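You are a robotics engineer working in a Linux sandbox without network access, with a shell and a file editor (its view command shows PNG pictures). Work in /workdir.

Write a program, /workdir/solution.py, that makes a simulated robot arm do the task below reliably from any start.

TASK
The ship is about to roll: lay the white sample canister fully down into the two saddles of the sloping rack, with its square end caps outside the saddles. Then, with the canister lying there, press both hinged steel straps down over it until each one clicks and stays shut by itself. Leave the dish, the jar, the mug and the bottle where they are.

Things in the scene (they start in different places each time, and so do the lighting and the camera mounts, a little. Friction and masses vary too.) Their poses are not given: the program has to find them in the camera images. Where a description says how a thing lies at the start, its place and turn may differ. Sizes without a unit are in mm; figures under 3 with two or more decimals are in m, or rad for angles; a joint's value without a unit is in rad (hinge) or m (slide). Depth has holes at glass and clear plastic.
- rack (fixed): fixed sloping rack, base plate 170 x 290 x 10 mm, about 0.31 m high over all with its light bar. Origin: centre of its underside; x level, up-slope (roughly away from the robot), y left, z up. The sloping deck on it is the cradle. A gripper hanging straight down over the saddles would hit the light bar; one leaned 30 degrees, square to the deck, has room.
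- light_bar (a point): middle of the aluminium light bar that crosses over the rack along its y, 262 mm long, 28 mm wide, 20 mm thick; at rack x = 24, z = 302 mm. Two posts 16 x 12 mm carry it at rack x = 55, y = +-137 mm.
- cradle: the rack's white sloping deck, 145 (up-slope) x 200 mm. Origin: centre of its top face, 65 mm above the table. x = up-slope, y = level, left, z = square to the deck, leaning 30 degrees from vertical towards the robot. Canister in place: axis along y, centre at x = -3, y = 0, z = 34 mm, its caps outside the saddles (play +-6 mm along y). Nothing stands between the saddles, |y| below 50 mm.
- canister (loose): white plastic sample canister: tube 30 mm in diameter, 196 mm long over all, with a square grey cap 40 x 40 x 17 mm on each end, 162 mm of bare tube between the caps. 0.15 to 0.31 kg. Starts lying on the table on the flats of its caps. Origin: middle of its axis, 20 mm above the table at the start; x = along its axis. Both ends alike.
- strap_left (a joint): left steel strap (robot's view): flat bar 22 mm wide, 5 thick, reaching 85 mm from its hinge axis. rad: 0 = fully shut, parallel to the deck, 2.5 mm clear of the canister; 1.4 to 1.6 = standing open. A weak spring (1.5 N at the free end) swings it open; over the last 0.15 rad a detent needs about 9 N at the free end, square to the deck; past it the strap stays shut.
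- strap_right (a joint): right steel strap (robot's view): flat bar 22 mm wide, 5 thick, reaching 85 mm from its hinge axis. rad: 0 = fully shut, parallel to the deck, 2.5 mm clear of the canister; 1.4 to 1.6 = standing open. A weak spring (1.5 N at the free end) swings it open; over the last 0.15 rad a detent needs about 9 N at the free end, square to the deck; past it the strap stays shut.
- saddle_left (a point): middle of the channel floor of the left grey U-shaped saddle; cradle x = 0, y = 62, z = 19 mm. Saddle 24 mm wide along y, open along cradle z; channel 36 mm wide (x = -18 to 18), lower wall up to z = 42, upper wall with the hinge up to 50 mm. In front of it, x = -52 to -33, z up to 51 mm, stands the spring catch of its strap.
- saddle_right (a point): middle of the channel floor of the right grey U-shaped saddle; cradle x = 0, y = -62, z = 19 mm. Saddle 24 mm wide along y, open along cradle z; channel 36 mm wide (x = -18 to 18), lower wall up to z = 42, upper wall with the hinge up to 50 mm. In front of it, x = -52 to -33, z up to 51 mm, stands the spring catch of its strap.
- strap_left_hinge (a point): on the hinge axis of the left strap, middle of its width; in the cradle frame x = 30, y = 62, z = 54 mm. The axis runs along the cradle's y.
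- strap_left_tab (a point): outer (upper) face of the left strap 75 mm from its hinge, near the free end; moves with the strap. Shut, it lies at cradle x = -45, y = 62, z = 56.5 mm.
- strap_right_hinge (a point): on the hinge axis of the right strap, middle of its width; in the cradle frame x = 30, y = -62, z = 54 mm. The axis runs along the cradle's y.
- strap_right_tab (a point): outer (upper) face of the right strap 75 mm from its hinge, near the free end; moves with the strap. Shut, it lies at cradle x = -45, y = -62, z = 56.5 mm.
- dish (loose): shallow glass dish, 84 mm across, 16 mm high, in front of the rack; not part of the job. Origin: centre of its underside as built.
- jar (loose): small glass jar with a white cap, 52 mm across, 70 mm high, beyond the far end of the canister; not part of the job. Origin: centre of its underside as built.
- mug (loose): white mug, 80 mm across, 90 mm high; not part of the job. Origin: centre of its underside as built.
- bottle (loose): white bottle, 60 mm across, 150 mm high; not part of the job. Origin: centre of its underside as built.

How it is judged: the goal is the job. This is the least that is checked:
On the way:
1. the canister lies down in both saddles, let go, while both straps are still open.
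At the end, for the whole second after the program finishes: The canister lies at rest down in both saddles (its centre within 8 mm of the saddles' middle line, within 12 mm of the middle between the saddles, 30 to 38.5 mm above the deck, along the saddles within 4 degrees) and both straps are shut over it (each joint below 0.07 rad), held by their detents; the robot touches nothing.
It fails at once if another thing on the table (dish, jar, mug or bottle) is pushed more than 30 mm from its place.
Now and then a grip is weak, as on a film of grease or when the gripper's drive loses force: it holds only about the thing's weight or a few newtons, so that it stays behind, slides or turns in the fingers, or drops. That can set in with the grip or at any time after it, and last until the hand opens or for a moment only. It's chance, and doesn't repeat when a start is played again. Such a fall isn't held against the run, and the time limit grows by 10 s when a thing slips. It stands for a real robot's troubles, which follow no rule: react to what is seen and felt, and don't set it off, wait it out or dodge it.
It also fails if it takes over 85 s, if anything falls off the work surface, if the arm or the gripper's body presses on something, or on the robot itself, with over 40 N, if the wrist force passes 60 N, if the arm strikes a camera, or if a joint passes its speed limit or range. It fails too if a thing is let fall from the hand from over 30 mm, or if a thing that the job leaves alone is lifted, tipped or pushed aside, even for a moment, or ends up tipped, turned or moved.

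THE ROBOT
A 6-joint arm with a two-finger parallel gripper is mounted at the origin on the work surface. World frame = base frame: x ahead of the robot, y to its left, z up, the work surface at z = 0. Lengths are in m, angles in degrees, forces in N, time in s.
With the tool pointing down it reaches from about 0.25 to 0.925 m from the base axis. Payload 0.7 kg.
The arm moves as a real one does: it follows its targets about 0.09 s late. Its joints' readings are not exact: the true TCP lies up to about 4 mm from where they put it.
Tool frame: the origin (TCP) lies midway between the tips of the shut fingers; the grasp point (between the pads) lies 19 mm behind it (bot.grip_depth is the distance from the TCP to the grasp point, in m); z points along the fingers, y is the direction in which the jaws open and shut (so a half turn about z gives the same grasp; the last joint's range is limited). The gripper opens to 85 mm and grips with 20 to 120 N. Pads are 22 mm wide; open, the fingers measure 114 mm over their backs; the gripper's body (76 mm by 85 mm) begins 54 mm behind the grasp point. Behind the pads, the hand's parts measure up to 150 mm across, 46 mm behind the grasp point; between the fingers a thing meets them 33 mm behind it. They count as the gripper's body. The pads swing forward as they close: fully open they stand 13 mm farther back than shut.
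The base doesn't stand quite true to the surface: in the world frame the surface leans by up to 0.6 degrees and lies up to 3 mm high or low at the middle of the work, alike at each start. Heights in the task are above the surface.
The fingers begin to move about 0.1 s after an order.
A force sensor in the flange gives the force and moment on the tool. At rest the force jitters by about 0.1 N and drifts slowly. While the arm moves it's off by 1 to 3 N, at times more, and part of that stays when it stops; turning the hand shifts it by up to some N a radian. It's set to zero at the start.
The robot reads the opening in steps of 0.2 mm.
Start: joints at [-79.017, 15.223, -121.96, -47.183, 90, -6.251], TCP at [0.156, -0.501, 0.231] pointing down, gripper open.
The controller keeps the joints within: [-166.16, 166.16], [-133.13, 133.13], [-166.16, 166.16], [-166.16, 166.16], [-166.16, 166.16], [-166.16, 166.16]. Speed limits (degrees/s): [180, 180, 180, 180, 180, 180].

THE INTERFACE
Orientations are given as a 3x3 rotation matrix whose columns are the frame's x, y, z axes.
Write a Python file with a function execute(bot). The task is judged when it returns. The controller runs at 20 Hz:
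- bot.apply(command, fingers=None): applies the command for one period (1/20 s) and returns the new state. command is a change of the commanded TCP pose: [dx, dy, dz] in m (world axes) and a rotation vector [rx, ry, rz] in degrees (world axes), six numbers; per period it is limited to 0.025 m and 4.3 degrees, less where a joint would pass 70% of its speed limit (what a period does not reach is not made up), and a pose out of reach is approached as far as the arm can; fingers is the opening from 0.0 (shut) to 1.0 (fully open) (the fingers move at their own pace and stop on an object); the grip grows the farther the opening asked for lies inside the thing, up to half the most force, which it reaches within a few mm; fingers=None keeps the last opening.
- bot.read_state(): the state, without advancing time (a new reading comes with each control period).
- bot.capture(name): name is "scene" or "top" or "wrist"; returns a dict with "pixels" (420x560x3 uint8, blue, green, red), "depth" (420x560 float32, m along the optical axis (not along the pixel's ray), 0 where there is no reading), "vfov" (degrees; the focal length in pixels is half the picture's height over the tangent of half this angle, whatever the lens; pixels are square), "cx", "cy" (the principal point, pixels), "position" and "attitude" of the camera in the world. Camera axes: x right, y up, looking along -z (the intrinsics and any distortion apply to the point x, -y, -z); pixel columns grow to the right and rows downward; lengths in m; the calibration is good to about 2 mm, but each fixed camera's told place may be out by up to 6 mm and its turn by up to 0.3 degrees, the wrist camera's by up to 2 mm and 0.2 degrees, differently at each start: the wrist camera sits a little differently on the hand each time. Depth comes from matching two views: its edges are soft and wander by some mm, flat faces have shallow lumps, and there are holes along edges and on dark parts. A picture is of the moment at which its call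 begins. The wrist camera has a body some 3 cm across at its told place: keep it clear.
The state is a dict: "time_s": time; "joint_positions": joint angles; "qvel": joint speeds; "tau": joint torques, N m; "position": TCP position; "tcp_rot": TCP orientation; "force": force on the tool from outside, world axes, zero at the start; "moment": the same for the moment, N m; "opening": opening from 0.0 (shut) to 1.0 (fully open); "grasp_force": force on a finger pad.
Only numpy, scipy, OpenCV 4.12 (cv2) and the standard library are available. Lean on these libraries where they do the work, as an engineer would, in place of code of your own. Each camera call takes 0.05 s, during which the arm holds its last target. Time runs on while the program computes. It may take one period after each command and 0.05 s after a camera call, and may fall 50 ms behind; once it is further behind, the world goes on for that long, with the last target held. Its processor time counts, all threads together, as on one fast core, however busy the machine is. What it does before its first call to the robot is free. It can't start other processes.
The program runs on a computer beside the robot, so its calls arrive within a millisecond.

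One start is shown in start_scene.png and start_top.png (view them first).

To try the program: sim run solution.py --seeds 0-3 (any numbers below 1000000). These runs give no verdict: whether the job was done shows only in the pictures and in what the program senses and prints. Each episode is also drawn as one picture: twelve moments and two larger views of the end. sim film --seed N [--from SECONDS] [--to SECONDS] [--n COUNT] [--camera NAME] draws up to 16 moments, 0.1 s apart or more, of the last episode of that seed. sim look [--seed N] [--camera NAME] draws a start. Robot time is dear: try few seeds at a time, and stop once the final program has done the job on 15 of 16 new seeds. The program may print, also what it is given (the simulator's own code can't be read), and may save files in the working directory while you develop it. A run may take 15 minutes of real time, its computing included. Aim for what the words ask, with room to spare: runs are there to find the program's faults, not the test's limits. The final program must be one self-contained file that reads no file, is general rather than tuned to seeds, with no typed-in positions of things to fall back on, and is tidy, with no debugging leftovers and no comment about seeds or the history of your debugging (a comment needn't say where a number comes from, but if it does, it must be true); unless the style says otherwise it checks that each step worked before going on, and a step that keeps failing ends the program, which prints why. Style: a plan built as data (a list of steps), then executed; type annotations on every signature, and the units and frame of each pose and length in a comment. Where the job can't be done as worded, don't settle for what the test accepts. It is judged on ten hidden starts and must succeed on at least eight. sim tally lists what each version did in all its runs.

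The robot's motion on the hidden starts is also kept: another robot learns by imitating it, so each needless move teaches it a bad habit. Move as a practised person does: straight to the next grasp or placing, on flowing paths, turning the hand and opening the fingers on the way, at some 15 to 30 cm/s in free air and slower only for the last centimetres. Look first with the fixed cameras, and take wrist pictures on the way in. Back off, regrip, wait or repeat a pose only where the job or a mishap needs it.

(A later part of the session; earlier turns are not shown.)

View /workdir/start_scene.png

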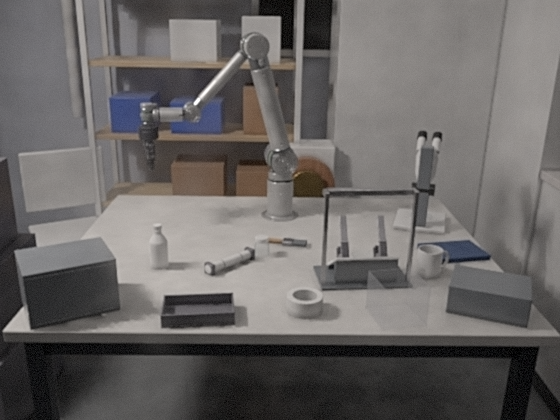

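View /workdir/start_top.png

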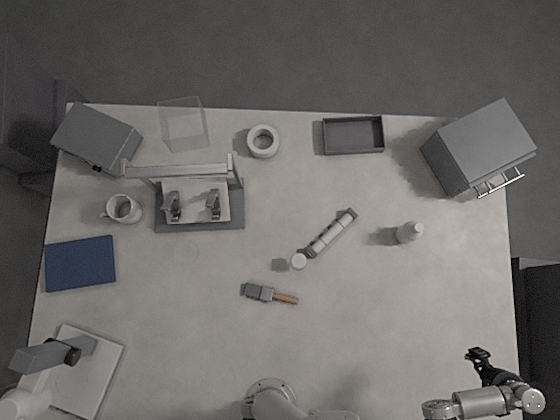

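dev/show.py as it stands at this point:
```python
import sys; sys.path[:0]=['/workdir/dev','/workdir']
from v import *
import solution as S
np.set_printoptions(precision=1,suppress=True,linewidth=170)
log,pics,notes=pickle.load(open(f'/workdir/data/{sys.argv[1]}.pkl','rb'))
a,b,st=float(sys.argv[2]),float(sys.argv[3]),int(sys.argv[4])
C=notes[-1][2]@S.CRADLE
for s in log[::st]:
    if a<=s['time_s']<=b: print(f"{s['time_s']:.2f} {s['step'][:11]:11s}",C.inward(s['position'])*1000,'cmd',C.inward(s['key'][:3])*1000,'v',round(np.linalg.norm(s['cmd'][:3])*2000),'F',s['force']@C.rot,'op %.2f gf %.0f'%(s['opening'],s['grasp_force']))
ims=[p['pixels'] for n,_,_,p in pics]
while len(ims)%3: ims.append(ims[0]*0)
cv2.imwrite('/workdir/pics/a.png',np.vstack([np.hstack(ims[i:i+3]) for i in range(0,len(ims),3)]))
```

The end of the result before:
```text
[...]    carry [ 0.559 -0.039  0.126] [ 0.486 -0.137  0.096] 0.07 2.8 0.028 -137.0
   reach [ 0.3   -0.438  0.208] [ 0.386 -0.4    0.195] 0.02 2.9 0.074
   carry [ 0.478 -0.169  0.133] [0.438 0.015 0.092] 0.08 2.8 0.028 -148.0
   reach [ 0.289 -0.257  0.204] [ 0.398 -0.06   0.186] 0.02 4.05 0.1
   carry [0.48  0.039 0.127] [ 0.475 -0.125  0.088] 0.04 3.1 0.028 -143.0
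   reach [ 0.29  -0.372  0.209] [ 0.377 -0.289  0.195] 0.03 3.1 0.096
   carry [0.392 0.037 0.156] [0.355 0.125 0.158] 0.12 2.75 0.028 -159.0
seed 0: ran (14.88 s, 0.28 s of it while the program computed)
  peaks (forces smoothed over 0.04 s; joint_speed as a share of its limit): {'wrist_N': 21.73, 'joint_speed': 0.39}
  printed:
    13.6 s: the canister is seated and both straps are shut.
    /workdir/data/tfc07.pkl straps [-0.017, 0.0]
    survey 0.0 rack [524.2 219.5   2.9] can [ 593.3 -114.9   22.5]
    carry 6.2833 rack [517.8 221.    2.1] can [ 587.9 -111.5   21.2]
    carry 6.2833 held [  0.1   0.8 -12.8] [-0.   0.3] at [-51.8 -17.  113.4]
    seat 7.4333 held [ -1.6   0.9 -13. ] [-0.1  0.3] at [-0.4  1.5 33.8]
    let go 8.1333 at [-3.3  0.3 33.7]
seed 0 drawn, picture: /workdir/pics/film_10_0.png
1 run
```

```bash
cd /workdir; python3 dev/show.py tfc07 2.8 14 1
```

View /workdir/pics/film_10_0.png

View /workdir/pics/a.png

```text
2.83 reach       [ 142.5 -314.1  -43.5] cmd [ 143.4 -314.   -47.5] v 20 F [-3.4  0.4  0.7] op 0.68 gf 0
2.88 reach       [ 141.4 -313.1  -48.7] cmd [ 139.5 -311.9  -56.4] v 19 F [-1.6 -1.5  2.3] op 0.68 gf 0
2.93 reach       [ 139.7 -311.8  -55.4] cmd [ 134.6 -310.2  -64.6] v 19 F [-1.8  0.5  2.2] op 0.68 gf 0
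2.98 reach       [ 136.9 -310.6  -63.1] cmd [ 129.2 -309.1  -72.1] v 18 F [-2.2 -1.5  1.9] op 0.68 gf 0
3.03 reach       [ 133.1 -309.6  -70.7] cmd [ 123.8 -308.3  -79.1] v 17 F [-0.4 -0.9  2.4] op 0.68 gf 0
3.08 reach       [ 127.9 -309.   -78. ] cmd [ 118.8 -307.9  -85.9] v 16 F [-1.9  1.1  2. ] op 0.68 gf 0
3.13 reach       [ 122.8 -308.6  -85. ] cmd [ 114.4 -307.6  -92.7] v 15 F [-3.  -1.   1.6] op 0.68 gf 0
3.18 reach       [ 118.4 -308.3  -91.7] cmd [ 110.3 -307.4  -99.3] v 14 F [-3.1 -1.5  1.1] op 0.68 gf 0
3.23 reach       [ 114.4 -308.2  -98.2] cmd [ 106.7 -307.3 -105.4] v 13 F [-2.4 -1.1  0.4] op 0.68 gf 0
3.28 reach       [ 110.8 -308.2 -104.2] cmd [ 103.5 -307.3 -110.8] v 11 F [-2.5 -0.7  1.1] op 0.68 gf 0
3.33 reach       [ 107.4 -308.1 -109.7] cmd [ 100.7 -307.2 -115.6] v 10 F [-2.5 -0.9  0.7] op 0.68 gf 0
3.38 reach       [ 104.  -308.  -114.6] cmd [  98.4 -307.2 -119.8] v 7 F [-2.9 -0.6  1. ] op 0.68 gf 0
3.43 reach       [ 100.9 -307.9 -118.8] cmd [  96.6 -307.2 -122.8] v 3 F [-3.1 -0.6  1.8] op 0.68 gf 0
3.48 reach       [  98.4 -307.8 -121.7] cmd [  95.9 -307.2 -124. ] v 0 F [-3.4  0.3  1.2] op 0.68 gf 0
3.53 grip        [  97.2 -307.7 -123.1] cmd [  95.9 -307.2 -124.2] v 0 F [-3.3  0.2  0.5] op 0.68 gf 0
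3.58 grip        [  97.  -307.6 -123.5] cmd [  95.9 -307.2 -124.2] v 0 F [-3.  -0.6  1.5] op 0.68 gf 0
3.63 grip        [  97.2 -307.6 -123.4] cmd [  95.9 -307.2 -124.2] v 0 F [-3.5 -0.9  0.8] op 0.61 gf 0
3.68 grip        [  97.2 -307.5 -123.4] cmd [  95.9 -307.2 -124.2] v 0 F [-3.1 -0.5  1.2] op 0.53 gf 0
3.73 grip        [  97.2 -307.5 -123.4] cmd [  95.9 -307.2 -124.2] v 0 F [-3.2 -0.6  0.9] op 0.44 gf 0
3.78 grip        [  97.2 -307.4 -123.4] cmd [  95.9 -307.2 -124.2] v 0 F [-1.9 -1.2  0.7] op 0.35 gf 2
3.83 grip        [  97.7 -307.4 -123.4] cmd [  95.9 -307.2 -124.2] v 0 F [-2.1 -1.3  5.3] op 0.33 gf 60
3.88 carry       [  97.7 -307.4 -123.4] cmd [  95.9 -307.2 -124.2] v 3 F [-1.6 -1.1  4.2] op 0.33 gf 60
3.93 carry       [  97.7 -307.4 -123.4] cmd [  96.6 -307.2 -122.8] v 5 F [-1.9 -1.   3.9] op 0.33 gf 60
3.98 carry       [  97.2 -307.4 -123.1] cmd [  97.9 -307.2 -120.6] v 10 F [-2.1 -0.6  0.6] op 0.33 gf 59
4.03 carry       [  95.8 -307.3 -121.2] cmd [ 100.3 -307.2 -116.3] v 14 F [-5.5 -0.2 -1.5] op 0.33 gf 59
4.08 carry       [  96.7 -307.2 -116.9] cmd [ 103.8 -307.3 -110.2] v 16 F [-4.8 -1.6 -2.8] op 0.33 gf 59
4.13 carry       [ 100.6 -307.3 -110.5] cmd [ 107.8 -307.3 -103.1] v 17 F [-4.2 -3.2 -2.4] op 0.33 gf 59
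4.18 carry       [ 105.5 -307.3 -103. ] cmd [ 111.7 -307.2  -95.7] v 17 F [-3.8 -2.2 -1.9] op 0.33 gf 59
4.23 carry       [ 110.2 -307.4  -95.1] cmd [ 115.5 -307.   -88. ] v 18 F [-3.6 -2.3 -1. ] op 0.33 gf 59
4.28 carry       [ 114.4 -307.1  -87. ] cmd [ 119.2 -306.5  -79.8] v 19 F [-4.2 -0.9 -1.6] op 0.33 gf 59
4.33 carry       [ 118.  -306.6  -78.6] cmd [ 122.4 -305.7  -71. ] v 20 F [-4.7 -1.  -1.3] op 0.33 gf 59
4.38 carry       [ 121.2 -305.6  -69.6] cmd [ 125.1 -304.3  -61.6] v 21 F [-6.1 -0.5 -1. ] op 0.33 gf 59
4.43 carry       [ 123.6 -304.   -60.1] cmd [ 126.6 -302.2  -51.6] v 22 F [-4.3 -0.8 -1.3] op 0.33 gf 59
4.48 carry       [ 124.8 -301.6  -49.9] cmd [ 126.6 -299.1  -41.2] v 23 F [-4.1 -0.  -1.8] op 0.33 gf 59
4.53 carry       [ 124.6 -298.3  -39.5] cmd [ 124.6 -295.   -30.8] v 23 F [-3.1  0.6 -2.6] op 0.33 gf 59
4.58 carry       [ 122.2 -294.   -29.2] cmd [ 120.8 -290.1  -20.9] v 24 F [-1.8 -1.3 -1.4] op 0.33 gf 59
4.63 carry       [ 117.2 -288.9  -19.4] cmd [ 115.4 -284.5  -11.7] v 25 F [-2.7 -0.1 -2.2] op 0.33 gf 59
4.68 carry       [ 111.4 -283.1  -10.3] cmd [ 108.9 -278.5   -3.1] v 25 F [-2.4 -4.  -0.5] op 0.33 gf 59
4.73 carry       [ 104.8 -276.9   -1.7] cmd [ 101.6 -272.2    5.1] v 26 F [-1.  -1.4 -1. ] op 0.33 gf 59
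4.78 carry       [  97.3 -270.3    6.3] cmd [  93.8 -265.6   12.7] v 26 F [-3.7 -1.6 -1.6] op 0.33 gf 59
4.83 carry       [  89.3 -263.6   13.9] cmd [  85.5 -258.9   20.1] v 26 F [-2.9 -0.5 -2.5] op 0.33 gf 59
4.88 carry       [  80.9 -256.8   21.2] cmd [  76.9 -252.    27. ] v 26 F [-0.9 -1.5 -1.3] op 0.33 gf 59
4.93 carry       [  72.2 -249.9   28.1] cmd [  68.1 -245.    33.7] v 26 F [-1.4  1.5 -1.8] op 0.33 gf 59
4.98 carry       [  63.4 -242.8   34.7] cmd [  59.  -237.9   40.2] v 26 F [ 0.2 -0.5 -1.7] op 0.33 gf 59
5.03 carry       [  54.3 -235.7   41.1] cmd [  49.8 -230.6   46.4] v 27 F [-1.4 -0.6 -3.3] op 0.33 gf 59
5.08 carry       [  45.1 -228.4   47.3] cmd [  40.5 -223.2   52.3] v 27 F [-3.  -0.1 -3.8] op 0.33 gf 59
5.13 carry       [  35.8 -221.    53.2] cmd [  31.1 -215.7   58. ] v 27 F [-4.9 -1.5 -3.2] op 0.33 gf 59
5.18 carry       [  26.5 -213.5   58.8] cmd [  21.7 -208.1   63.4] v 27 F [-2.  -3.3 -3.4] op 0.33 gf 59
5.23 carry       [  17.1 -205.8   64.3] cmd [  12.2 -200.3   68.7] v 27 F [-0.8 -1.6 -3.4] op 0.33 gf 59
5.28 carry       [   7.7 -198.    69.5] cmd [   2.8 -192.3   73.6] v 27 F [-0.6 -1.1 -4. ] op 0.33 gf 59
5.33 carry       [  -1.3 -190.    74.8] cmd [  -6.7 -184.2   78.3] v 27 F [-1.8 -0.5 -3.6] op 0.33 gf 59
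5.38 carry       [  -9.6 -181.7   80.5] cmd [ -16.  -175.8   82.7] v 27 F [-1.3  0.5 -2.2] op 0.33 gf 59
5.43 carry       [ -18.1 -173.2   85.4] cmd [ -25.1 -167.1   86.8] v 26 F [-0.9 -0.6 -2.7] op 0.33 gf 59
5.48 carry       [ -26.9 -164.4   89.6] cmd [ -34.  -158.1   90.6] v 26 F [-0.9 -2.  -2.5] op 0.33 gf 59
5.53 carry       [ -35.6 -155.3   93.3] cmd [ -42.5 -148.7   94. ] v 26 F [ 0.2 -0.7 -2.2] op 0.33 gf 59
5.58 carry       [ -43.9 -145.8   96.6] cmd [ -50.4 -138.8   97. ] v 25 F [-1.1 -0.9 -1.1] op 0.33 gf 59
5.63 carry       [ -51.6 -135.9   99.4] cmd [ -57.5 -128.5   99.6] v 25 F [-2.1  0.1 -1.4] op 0.33 gf 59
5.68 carry       [ -58.5 -125.5  101.7] cmd [ -63.5 -117.9  101.7] v 24 F [ 0.8  0.5 -1.9] op 0.33 gf 59
5.73 carry       [ -64.3 -114.9  103.6] cmd [ -68.3 -106.8  103.4] v 23 F [ 2.  -1.2 -1.5] op 0.33 gf 59
5.78 carry       [ -69.5 -104.2  105.1] cmd [-71.6 -95.7 104.7] v 23 F [ 2.3 -2.  -2.4] op 0.33 gf 59
5.83 carry       [-74.6 -94.2 106.4] cmd [-73.3 -84.5 105.6] v 22 F [-0.  -1.5 -4. ] op 0.33 gf 59
5.88 carry       [-76.9 -83.8 107.2] cmd [-73.6 -73.7 106.2] v 21 F [ 1.1 -2.4 -1.7] op 0.33 gf 59
5.93 carry       [-76.5 -73.  107.9] cmd [-72.7 -63.4 106.4] v 20 F [ 2.2  0.7 -2.8] op 0.33 gf 59
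5.98 carry       [-74.4 -62.4 108.4] cmd [-70.8 -53.6 106.3] v 19 F [ 2.   1.  -2.2] op 0.33 gf 59
6.03 carry       [-71.9 -52.7 108.4] cmd [-68.2 -44.6 105.7] v 18 F [ 1.7 -0.2 -2.9] op 0.33 gf 59
6.08 carry       [-69.  -43.8 107.8] cmd [-64.9 -36.2 104.8] v 17 F [ 0.3  0.9 -3.5] op 0.33 gf 59
6.13 carry       [-65.4 -35.7 106.9] cmd [-61.1 -28.7 103.3] v 16 F [ 0.5 -1.3 -2. ] op 0.33 gf 59
6.18 carry       [-61.8 -28.7 105.1] cmd [-56.8 -22.  101.5] v 15 F [ 1.8 -0.9 -1.7] op 0.33 gf 59
6.23 carry       [-57.9 -22.5 102.9] cmd [-52.3 -16.2  99.2] v 15 F [ 0.4 -1.6 -2.2] op 0.33 gf 59
6.28 carry       [-53.1 -16.9 100.6] cmd [-47.4 -11.3  96.6] v 14 F [ 0.3 -1.2 -1.7] op 0.33 gf 59
6.38 seat        [-45.6  -9.5  95.5] cmd [-42.5  -7.3  93.5] v 13 F [ 1.4 -1.  -2.9] op 0.33 gf 59
6.43 seat        [-41.8  -7.6  93.6] cmd [-37.6  -4.   90.3] v 12 F [ 0.7 -1.4 -2.9] op 0.33 gf 59
6.48 seat        [-36.6  -5.1  91.2] cmd [-33.1  -1.9  86.7] v 12 F [ 1.5 -1.6 -1.6] op 0.33 gf 59
6.53 seat        [-31.9  -3.2  87.7] cmd [-28.6  -0.9  82.8] v 12 F [ 1.4 -2.  -1.4] op 0.33 gf 59
6.58 seat        [-27.9  -2.1  83.5] cmd [-24.2  -0.4  78.7] v 13 F [ 1.4 -1.7 -2.1] op 0.33 gf 59
6.63 seat        [-24.6  -1.1  79. ] cmd [-19.5  -0.2  74.5] v 13 F [ 1.8 -1.  -2.4] op 0.33 gf 59
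6.68 seat        [-21.4   0.2  74.8] cmd [-14.9  -0.1  70.2] v 12 F [ 3.4 -0.3 -2.7] op 0.33 gf 59
6.73 seat        [-17.7   1.   70.6] cmd [-10.7  -0.   65.9] v 11 F [ 1.9 -1.5 -2. ] op 0.33 gf 59
6.78 seat        [-13.8   1.4  66.4] cmd [-7.   0.  61.6] v 11 F [ 1.3 -1.6 -2. ] op 0.33 gf 59
6.83 seat        [-9.9  1.6 62.2] cmd [-4.   0.  57.3] v 10 F [ 2.8 -1.1 -2.4] op 0.33 gf 59
6.88 seat        [-6.3  1.5 57.8] cmd [-2.   0.  52.9] v 9 F [ 4.3 -0.3 -1.2] op 0.33 gf 59
6.93 seat        [-3.7  1.3 53.2] cmd [-0.8  0.  48.6] v 8 F [ 2.9 -0.4 -1.4] op 0.33 gf 59
6.98 seat        [-2.   0.9 48.7] cmd [-0.1  0.  44.5] v 8 F [ 2.4 -0.4 -2. ] op 0.33 gf 59
7.03 seat        [-1.   0.5 44.3] cmd [ 0.2  0.  40.6] v 8 F [ 3.4 -1.7 -2.7] op 0.33 gf 59
7.08 seat        [-0.3  0.1 40.2] cmd [ 0.3  0.  36.8] v 7 F [ 2.8 -0.4 -2. ] op 0.33 gf 59
7.13 seat        [ 0.1 -0.3 36.2] cmd [ 0.4  0.  33.2] v 7 F [ 2.4 -0.5 -0.9] op 0.33 gf 59
7.18 seat        [ 0.3 -0.3 32.5] cmd [ 0.5  0.  29.6] v 7 F [ 2.2  0.  -1.5] op 0.33 gf 59
7.23 seat        [ 0.5 -0.3 28.8] cmd [ 0.5  0.  26.1] v 7 F [ 2.2  0.6 -2.6] op 0.33 gf 59
7.28 seat        [ 0.6 -0.4 25.3] cmd [ 0.5  0.  22.8] v 5 F [ 2.8 -0.8 -2.7] op 0.33 gf 59
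7.33 seat        [ 0.5 -0.5 22.2] cmd [ 0.5  0.  20.3] v 3 F [ 2.3 -1.1 -2.8] op 0.33 gf 59
7.38 seat        [ 1.  -0.3 20.9] cmd [ 0.5  0.  18.6] v 1 F [-2.2 -3.7 24.2] op 0.33 gf 62
7.43 seat        [ 1.2 -0.1 20.9] cmd [ 0.5  0.  18.2] v 5 F [-3.4 -6.  22.7] op 0.33 gf 62
7.53 let go      [ 1.3 -0.1 21. ] cmd [ 1.  -0.3 20.9] v 0 F [-0.3 -2.8 13. ] op 0.33 gf 61
7.58 let go      [ 1.3 -0.1 21. ] cmd [ 1.  -0.3 20.9] v 0 F [ 0.1 -2.7 13.4] op 0.33 gf 61
7.63 let go      [ 0.9 -0.3 20.4] cmd [ 1.  -0.3 20.9] v 0 F [ 3.7 -0.5 -0.2] op 0.40 gf 0
7.68 let go      [ 0.7 -0.6 20.1] cmd [ 1.  -0.3 20.9] v 0 F [ 3.6 -0.4  0.2] op 0.48 gf 0
7.73 let go      [ 0.5 -0.7 19.9] cmd [ 1.  -0.3 20.9] v 2 F [ 3.8  0.2 -0.1] op 0.55 gf 0
7.78 let go      [ 0.5 -0.7 20. ] cmd [ 0.9 -0.3 21.9] v 6 F [ 3.3  0.3 -1.4] op 0.55 gf 0
7.83 let go      [ 1.6 -0.5 21.3] cmd [ 0.8 -0.3 24.9] v 10 F [ 4.1  0.3 -0.6] op 0.55 gf 0
7.88 let go      [ 2.7 -1.  24.5] cmd [ 0.7 -0.2 29.9] v 14 F [ 4.2 -0.2 -0.4] op 0.55 gf 0
7.93 let go      [ 3.  -1.7 30. ] cmd [ 0.7 -0.2 36.9] v 16 F [ 3.5  1.2 -0.5] op 0.55 gf 0
7.98 let go      [ 3.4 -2.1 37.3] cmd [ 0.9 -0.1 44.9] v 16 F [ 2.7 -1.5 -0.3] op 0.55 gf 0
8.03 let go      [ 4.  -2.  45.5] cmd [ 1.2 -0.1 52.9] v 16 F [ 3.6 -1.4 -1.3] op 0.55 gf 0
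8.08 let go      [ 4.7 -1.9 53.8] cmd [ 1.8 -0.1 60.9] v 16 F [ 3.8  0.3 -0.2] op 0.55 gf 0
8.13 let go      [ 5.5 -1.7 62. ] cmd [ 2.6 -0.1 68.8] v 16 F [ 3.1 -1.5 -0.6] op 0.55 gf 0
8.23 press left  [ 8.  -1.2 76. ] cmd [ 3.6 -0.  76.8] v 17 F [ 4.3 -1.2  1.3] op 0.55 gf 0
8.28 press left  [ 8.4 -1.3 80. ] cmd [ 6.3  0.  84.9] v 21 F [ 3.  -0.3 -1.8] op 0.55 gf 0
8.33 press left  [10.5 -1.5 85.6] cmd [12.2  0.4 93.3] v 22 F [ 4.6 -2.1 -0.8] op 0.48 gf 0
8.38 press left  [14.5 -1.7 93. ] cmd [ 20.    1.4 100.8] v 23 F [ 2.3 -1.9  0.7] op 0.40 gf 0
8.43 press left  [ 21.3   0.1 100.8] cmd [ 29.4   3.5 107.3] v 23 F [ 1.9 -3.   0.2] op 0.31 gf 0
8.48 press left  [ 30.4   3.6 107.9] cmd [ 39.1   7.4 112.5] v 21 F [ 3.6 -2.1  1.5] op 0.22 gf 0
8.53 press left  [ 40.    8.3 113.6] cmd [ 47.4  13.  116.2] v 19 F [ 3.1  0.7 -0.4] op 0.13 gf 0
8.58 press left  [ 48.7  13.5 117.2] cmd [ 53.2  20.  118.5] v 17 F [ 3.8 -1.4 -1.2] op 0.04 gf 0
8.63 press left  [ 55.   19.7 119.3] cmd [ 56.5  27.8 119.9] v 16 F [ 4.5 -3.2 -1.3] op 0.00 gf 0
8.68 press left  [ 58.4  26.9 120.5] cmd [ 58.1  35.9 120.9] v 16 F [ 4.  -2.1 -1.2] op 0.00 gf 0
8.73 press left  [ 59.6  34.6 121. ] cmd [ 58.3  43.9 121.6] v 16 F [ 5.8 -0.2 -0.9] op 0.00 gf 0
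8.78 press left  [ 59.6  42.4 122.2] cmd [ 57.   51.6 122.4] v 12 F [ 6.  -0.2 -1.3] op 0.00 gf 0
8.83 press left  [ 58.4  49.3 123.9] cmd [ 54.   56.9 123.2] v 12 F [ 3.9 -0.4 -1. ] op 0.00 gf 0
8.88 press left  [ 55.2  54.6 125.9] cmd [ 48.8  59.9 124.2] v 15 F [ 3.8 -0.7 -0.6] op 0.00 gf 0
8.93 press left  [ 50.4  58.9 127.1] cmd [ 41.2  61.3 124.9] v 16 F [ 3.3 -0.7  1.3] op 0.00 gf 0
8.98 press left  [ 43.2  61.1 127.6] cmd [ 33.3  61.8 125.2] v 16 F [ 5.4 -1.3  1.7] op -0.00 gf 0
9.03 press left  [ 34.4  61.9 127.3] cmd [ 25.3  62.  125. ] v 16 F [ 6.4 -2.3  2.1] op -0.00 gf 0
9.08 press left  [ 25.2  62.  126.2] cmd [ 17.5  62.  124. ] v 15 F [ 3.6 -1.9  1.6] op -0.00 gf 0
9.13 press left  [ 16.7  61.8 124.5] cmd [  9.9  62.  122.3] v 15 F [ 5.4 -0.9  0.4] op -0.00 gf 0
9.18 press left  [  8.6  61.8 122.1] cmd [  2.8  62.  119.8] v 14 F [ 5.  -1.6  0.1] op -0.00 gf 0
9.23 press left  [  1.4  61.9 119.3] cmd [ -3.7  62.  116.8] v 14 F [ 3.7 -0.6 -1. ] op -0.00 gf 0
9.28 press left  [ -4.5  62.2 116.4] cmd [ -9.6  62.  113.2] v 13 F [ 5.5 -1.4 -0.1] op -0.00 gf 0
9.33 press left  [-10.5  62.5 112.9] cmd [-15.   62.  109.3] v 13 F [ 5.7 -1.1 -1.4] op -0.00 gf 0
9.38 press left  [-16.5  63.2 109.1] cmd [-20.1  62.  104.9] v 13 F [ 5.2 -1.6  0.1] op -0.00 gf 0
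9.43 press left  [-22.   63.9 105.2] cmd [-24.9  62.  100.3] v 13 F [ 5.3 -0.1  1.3] op -0.00 gf 0
9.48 press left  [-26.8  64.2 100.8] cmd [-29.5  62.   95.6] v 13 F [ 5.8 -0.7  0.9] op -0.00 gf 1
9.53 press left  [-31.7  63.7  95.7] cmd [-33.8  62.   90.9] v 11 F [ 5.5 -0.  -1. ] op -0.00 gf 1
9.58 press left  [-35.8  63.3  90.7] cmd [-37.3  62.   86.5] v 10 F [ 5.6 -0.3  0.2] op -0.00 gf 1
9.63 press left  [-39.  63.  86.] cmd [-40.1  62.   82.3] v 9 F [ 6.2 -0.6 -0. ] op -0.00 gf 1
9.68 press left  [-41.6  62.7  81.5] cmd [-42.1  62.   78.3] v 8 F [ 5.7 -0.5 -0.1] op -0.00 gf 1
9.73 press left  [-43.6  62.3  77.3] cmd [-43.5  62.   74.5] v 8 F [5.  0.2 0.1] op -0.00 gf 1
9.78 press left  [-45.3  61.7  73.3] cmd [-44.4  62.   70.8] v 7 F [4.4 0.  0.6] op -0.00 gf 1
9.83 press left  [-46.7  60.9  69.5] cmd [-44.8  62.   67.3] v 6 F [4.8 0.9 1. ] op -0.00 gf 1
9.88 press left  [-47.1  60.9  66.8] cmd [-44.9  62.   64.1] v 5 F [ 2.6 -0.   8.7] op 0.00 gf 4
9.93 press left  [-47.6  60.8  63.8] cmd [-44.9  62.   61.4] v 5 F [2.2 2.3 5.1] op 0.00 gf 3
9.98 press left  [-47.8  60.6  60.9] cmd [-45.  62.  59.] v 4 F [1.9 1.5 1.7] op -0.00 gf 1
10.03 press left  [-47.9  60.2  58.2] cmd [-45.  62.  57.] v 3 F [ 2.4  0.9 -1.4] op -0.00 gf 0
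10.08 press left  [-47.6  60.   56. ] cmd [-45.   62.   55.3] v 3 F [ 3.6  0.4 -0.6] op 0.00 gf 0
10.13 press left  [-47.2  60.2  54.6] cmd [-45.   62.   53.9] v 1 F [-0.9 -2.   9.6] op -0.00 gf 6
10.18 check left  [-47.1  60.4  54.2] cmd [-45.   62.   53.5] v 2 F [-3.3 -4.8 17.7] op -0.00 gf 9
10.23 check left  [-47.1  60.4  54.2] cmd [-45.   62.   54.5] v 6 F [-3.8 -5.4 17.8] op -0.00 gf 9
10.28 check left  [-47.   60.4  54.5] cmd [-44.9  61.9  57.5] v 10 F [-5.5 -5.1 10.7] op -0.00 gf 6
10.33 check left  [-46.2  60.2  56. ] cmd [-44.6  61.5  62.5] v 14 F [ 3.6 -0.6 -3. ] op -0.00 gf 0
10.38 check left  [-44.1  59.6  60.3] cmd [-43.7  60.6  69.4] v 16 F [ 2.7 -0.2 -2.3] op -0.00 gf 0
10.43 check left  [-42.1  58.   66.6] cmd [-42.2  58.9  77. ] v 16 F [ 3.7 -0.1 -2.2] op 0.00 gf 0
10.48 check left  [-40.   56.1  74.1] cmd [-40.1  56.6  84.4] v 16 F [ 4.2 -0.6 -1.1] op 0.00 gf 0
10.53 check left  [-37.7  54.2  81.9] cmd [-37.5  53.8  91.4] v 16 F [ 4.6 -1.1 -0.9] op 0.00 gf 0
10.58 check left  [-35.4  52.2  89.6] cmd [-34.6  50.6  98.1] v 16 F [ 3.6 -0.6 -0.1] op 0.00 gf 0
10.68 press right [-30.2  48.3 101.8] cmd [-31.4  47.  104.5] v 10 F [ 5.3 -0.4  0.6] op 0.00 gf 0
10.73 press right [-28.7  46.6 104.5] cmd [-28.4  44.2 107.4] v 13 F [ 3.3 -0.5 -1.2] op 0.00 gf 0
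10.78 press right [-26.6  43.3 106.3] cmd [-23.6  40.  109.2] v 17 F [ 2.  -1.1 -0.3] op 0.00 gf 0
10.83 press right [-21.9  38.6 107.9] cmd [-17.3  34.7 110.3] v 19 F [ 2.1 -0.7 -1. ] op 0.00 gf 0
10.88 press right [-15.2  33.2 109.2] cmd [ -9.8  28.7 110.8] v 20 F [ 4.  -0.6  0.3] op 0.00 gf 0
10.93 press right [ -7.5  27.4 110.2] cmd [ -2.1  22.7 111. ] v 20 F [ 3.2 -1.6 -2. ] op 0.00 gf 0
10.98 press right [  1.2  21.4 111.6] cmd [  5.9  16.5 111. ] v 21 F [ 3.7 -1.1 -0.7] op 0.00 gf 0
11.03 press right [ 10.1  15.3 112.4] cmd [ 14.5  10.2 111.1] v 22 F [ 4.1 -1.3 -0.1] op 0.00 gf 0
11.08 press right [ 18.8   8.9 112.8] cmd [ 23.6   3.8 111.6] v 23 F [ 2.7 -1.6 -1.9] op 0.00 gf 0
11.13 press right [ 27.4   2.5 112.9] cmd [ 33.   -2.4 112.8] v 22 F [ 3.4 -1.5  1.2] op 0.00 gf 0
11.18 press right [ 34.9  -4.2 112.3] cmd [ 42.   -8.5 114.7] v 20 F [ 1.3  0.3 -1.6] op 0.00 gf 0
11.23 press right [ 42.3 -11.2 112.9] cmd [ 49.5 -15.  117.1] v 18 F [ 2.4  0.9 -0.3] op 0.00 gf 0
11.28 press right [ 49.5 -17.9 115. ] cmd [ 54.5 -22.5 119. ] v 17 F [ 3.9 -0.2  0.2] op 0.00 gf 0
11.33 press right [ 54.6 -25.3 117.2] cmd [ 57.2 -30.4 120.3] v 16 F [ 3.1 -0.6  0.4] op 0.00 gf 0
11.38 press right [ 57.5 -33.2 118.9] cmd [ 58.3 -38.5 121.1] v 16 F [ 4.  -0.6  0.2] op 0.00 gf 0
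11.43 press right [ 58.4 -41.2 120. ] cmd [ 58.1 -46.4 121.8] v 15 F [ 3.9 -0.9 -2. ] op 0.00 gf 0
11.48 press right [ 57.6 -49.  120.8] cmd [ 56.2 -53.6 122.6] v 12 F [ 3.5 -1.  -1.4] op 0.00 gf 0
11.53 press right [ 55.3 -55.4 121.8] cmd [ 52.6 -58.1 123.5] v 13 F [ 4.4 -1.7 -0.7] op 0.00 gf 0
11.58 press right [ 51.9 -59.5 123.9] cmd [ 46.6 -60.5 124.5] v 16 F [ 4.3 -1.  -0.3] op 0.00 gf 0
11.63 press right [ 46.9 -62.4 125.5] cmd [ 38.7 -61.5 125.1] v 16 F [ 5.6 -2.3  1.8] op 0.00 gf 0
11.68 press right [ 40.2 -64.1 126.1] cmd [ 30.7 -61.9 125.2] v 16 F [ 6.3 -1.8  1.2] op -0.00 gf 0
11.73 press right [ 32.4 -64.8 125.9] cmd [ 22.8 -62.  124.8] v 16 F [ 6.5 -1.9 -0.5] op -0.00 gf 0
11.78 press right [ 24.4 -64.9 124.9] cmd [ 15.  -62.  123.6] v 15 F [ 5.9 -1.7 -0.6] op -0.00 gf 0
11.83 press right [ 16.6 -65.1 123.2] cmd [  7.6 -62.  121.6] v 15 F [ 3.9 -1.6 -0.1] op -0.00 gf 0
11.88 press right [  9.  -65.  120.9] cmd [  0.7 -62.  118.9] v 14 F [ 4.5 -2.8 -0.6] op -0.00 gf 0
11.93 press right [  1.6 -64.6 117.8] cmd [ -5.7 -62.  115.7] v 14 F [ 6.5 -1.8 -1.6] op -0.00 gf 0
11.98 press right [ -4.5 -63.9 114.9] cmd [-11.4 -62.  112. ] v 13 F [ 5.7 -1.8  0.3] op -0.00 gf 0
12.03 press right [-10.3 -63.3 111.3] cmd [-16.7 -62.  107.9] v 13 F [ 4.6 -2.2 -1. ] op -0.00 gf 0
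12.08 press right [-16.1 -62.6 107.3] cmd [-21.7 -62.  103.5] v 13 F [ 5.6 -0.9 -0.2] op -0.00 gf 0
12.13 press right [-21.4 -61.8 103.2] cmd [-26.4 -62.   98.8] v 13 F [ 5.  -1.4 -0.7] op -0.00 gf 1
12.18 press right [-26.7 -61.3  98.6] cmd [-31.  -62.   94.1] v 12 F [ 6.4 -0.5  0.2] op -0.00 gf 1
12.23 press right [-31.8 -61.2  93.7] cmd [-35.  -62.   89.5] v 11 F [ 5.4 -0.5  0.8] op -0.00 gf 1
12.28 press right [-35.8 -61.1  89.1] cmd [-38.3 -62.   85.1] v 10 F [ 5.2 -0.6 -0.2] op -0.00 gf 1
12.33 press right [-39.2 -61.1  84.6] cmd [-40.8 -62.   81. ] v 9 F [ 5.9 -0.2  1.3] op -0.00 gf 1
12.38 press right [-42.  -61.   80.3] cmd [-42.7 -62.   77. ] v 8 F [ 4.1 -0.7  0.2] op -0.00 gf 1
12.43 press right [-44.6 -61.   76.4] cmd [-43.9 -62.   73.3] v 7 F [4.9 0.4 0.7] op -0.00 gf 1
12.48 press right [-46.9 -61.3  72.8] cmd [-44.6 -62.   69.7] v 7 F [5.2 0.9 1.1] op -0.00 gf 1
12.53 press right [-48.2 -61.7  69.6] cmd [-44.9 -62.   66.2] v 6 F [4.1 1.7 9.7] op -0.00 gf 5
12.58 press right [-48.7 -61.7  66.6] cmd [-45.  -62.   63.1] v 5 F [1.9 1.1 7. ] op 0.00 gf 4
12.63 press right [-49.  -61.8  63.5] cmd [-45.  -62.   60.4] v 4 F [0.8 1.3 5.4] op -0.00 gf 2
12.68 press right [-48.8 -62.   60.6] cmd [-45.  -62.   58.2] v 4 F [ 2.1 -1.1  0.4] op -0.00 gf 0
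12.73 press right [-48.  -62.1  58.1] cmd [-45.  -62.   56.3] v 3 F [ 3.2 -1.   0.1] op -0.00 gf 0
12.78 press right [-47.1 -62.2  56.2] cmd [-45.  -62.   54.7] v 2 F [ 3.5 -0.4  0.4] op -0.00 gf 0
12.83 press right [-46.9 -62.2  55.1] cmd [-45.  -62.   53.6] v 0 F [-1.8 -1.  15.6] op -0.00 gf 8
12.88 check right [-46.8 -62.1  55. ] cmd [-45.  -62.   53.5] v 2 F [-3.6 -1.8 18.7] op -0.00 gf 9
12.93 check right [-46.8 -62.1  55. ] cmd [-45.  -62.   54.5] v 6 F [-4.  -2.  18.4] op -0.00 gf 9
12.98 check right [-46.7 -62.1  55.3] cmd [-44.9 -61.9  57.5] v 10 F [-6.  -1.7 11. ] op -0.00 gf 6
13.03 check right [-45.9 -62.5  56.7] cmd [-44.6 -61.5  62.5] v 14 F [ 3.8 -1.  -1.8] op -0.00 gf 0
13.08 check right [-44.1 -62.5  60.8] cmd [-43.7 -60.6  69.4] v 16 F [ 5.  -0.3 -1.7] op -0.00 gf 0
13.13 check right [-42.6 -61.8  67.1] cmd [-42.2 -58.9  77. ] v 16 F [ 3.6 -1.6 -1. ] op 0.00 gf 0
13.18 check right [-40.5 -60.1  74.5] cmd [-40.1 -56.6  84.4] v 16 F [ 3.7 -0.6 -0.6] op 0.00 gf 0
13.23 check right [-38.6 -58.1  82.1] cmd [-37.5 -53.8  91.4] v 16 F [ 3.4 -0.6 -1.4] op 0.00 gf 0
13.28 check right [-37.2 -56.1  89.5] cmd [-34.6 -50.6  98.1] v 16 F [ 2.2 -1.6 -1.7] op 0.00 gf 0
13.38 finish      [-31.2 -50.4 101.6] cmd [-31.4 -47.  104.5] v 9 F [ 4.  -0.5 -0.7] op 0.00 gf 0
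13.43 finish      [-30.  -49.  104.1] cmd [-29.6 -45.  108. ] v 2 F [ 2.9 -0.3  0.2] op 0.00 gf 0
13.48 finish      [-29.3 -48.1 105.8] cmd [-29.2 -44.6 108.8] v 0 F [ 2.7 -0.3 -0.3] op 0.00 gf 0
13.53 finish      [-28.8 -47.4 106.8] cmd [-29.2 -44.6 108.8] v 0 F [ 3.1  0.2 -0.8] op 0.00 gf 0
13.58 finish      [-28.9 -47.  107.1] cmd [-29.2 -44.6 108.8] v 0 F [ 3.8 -0.9 -1. ] op 0.00 gf 0
```

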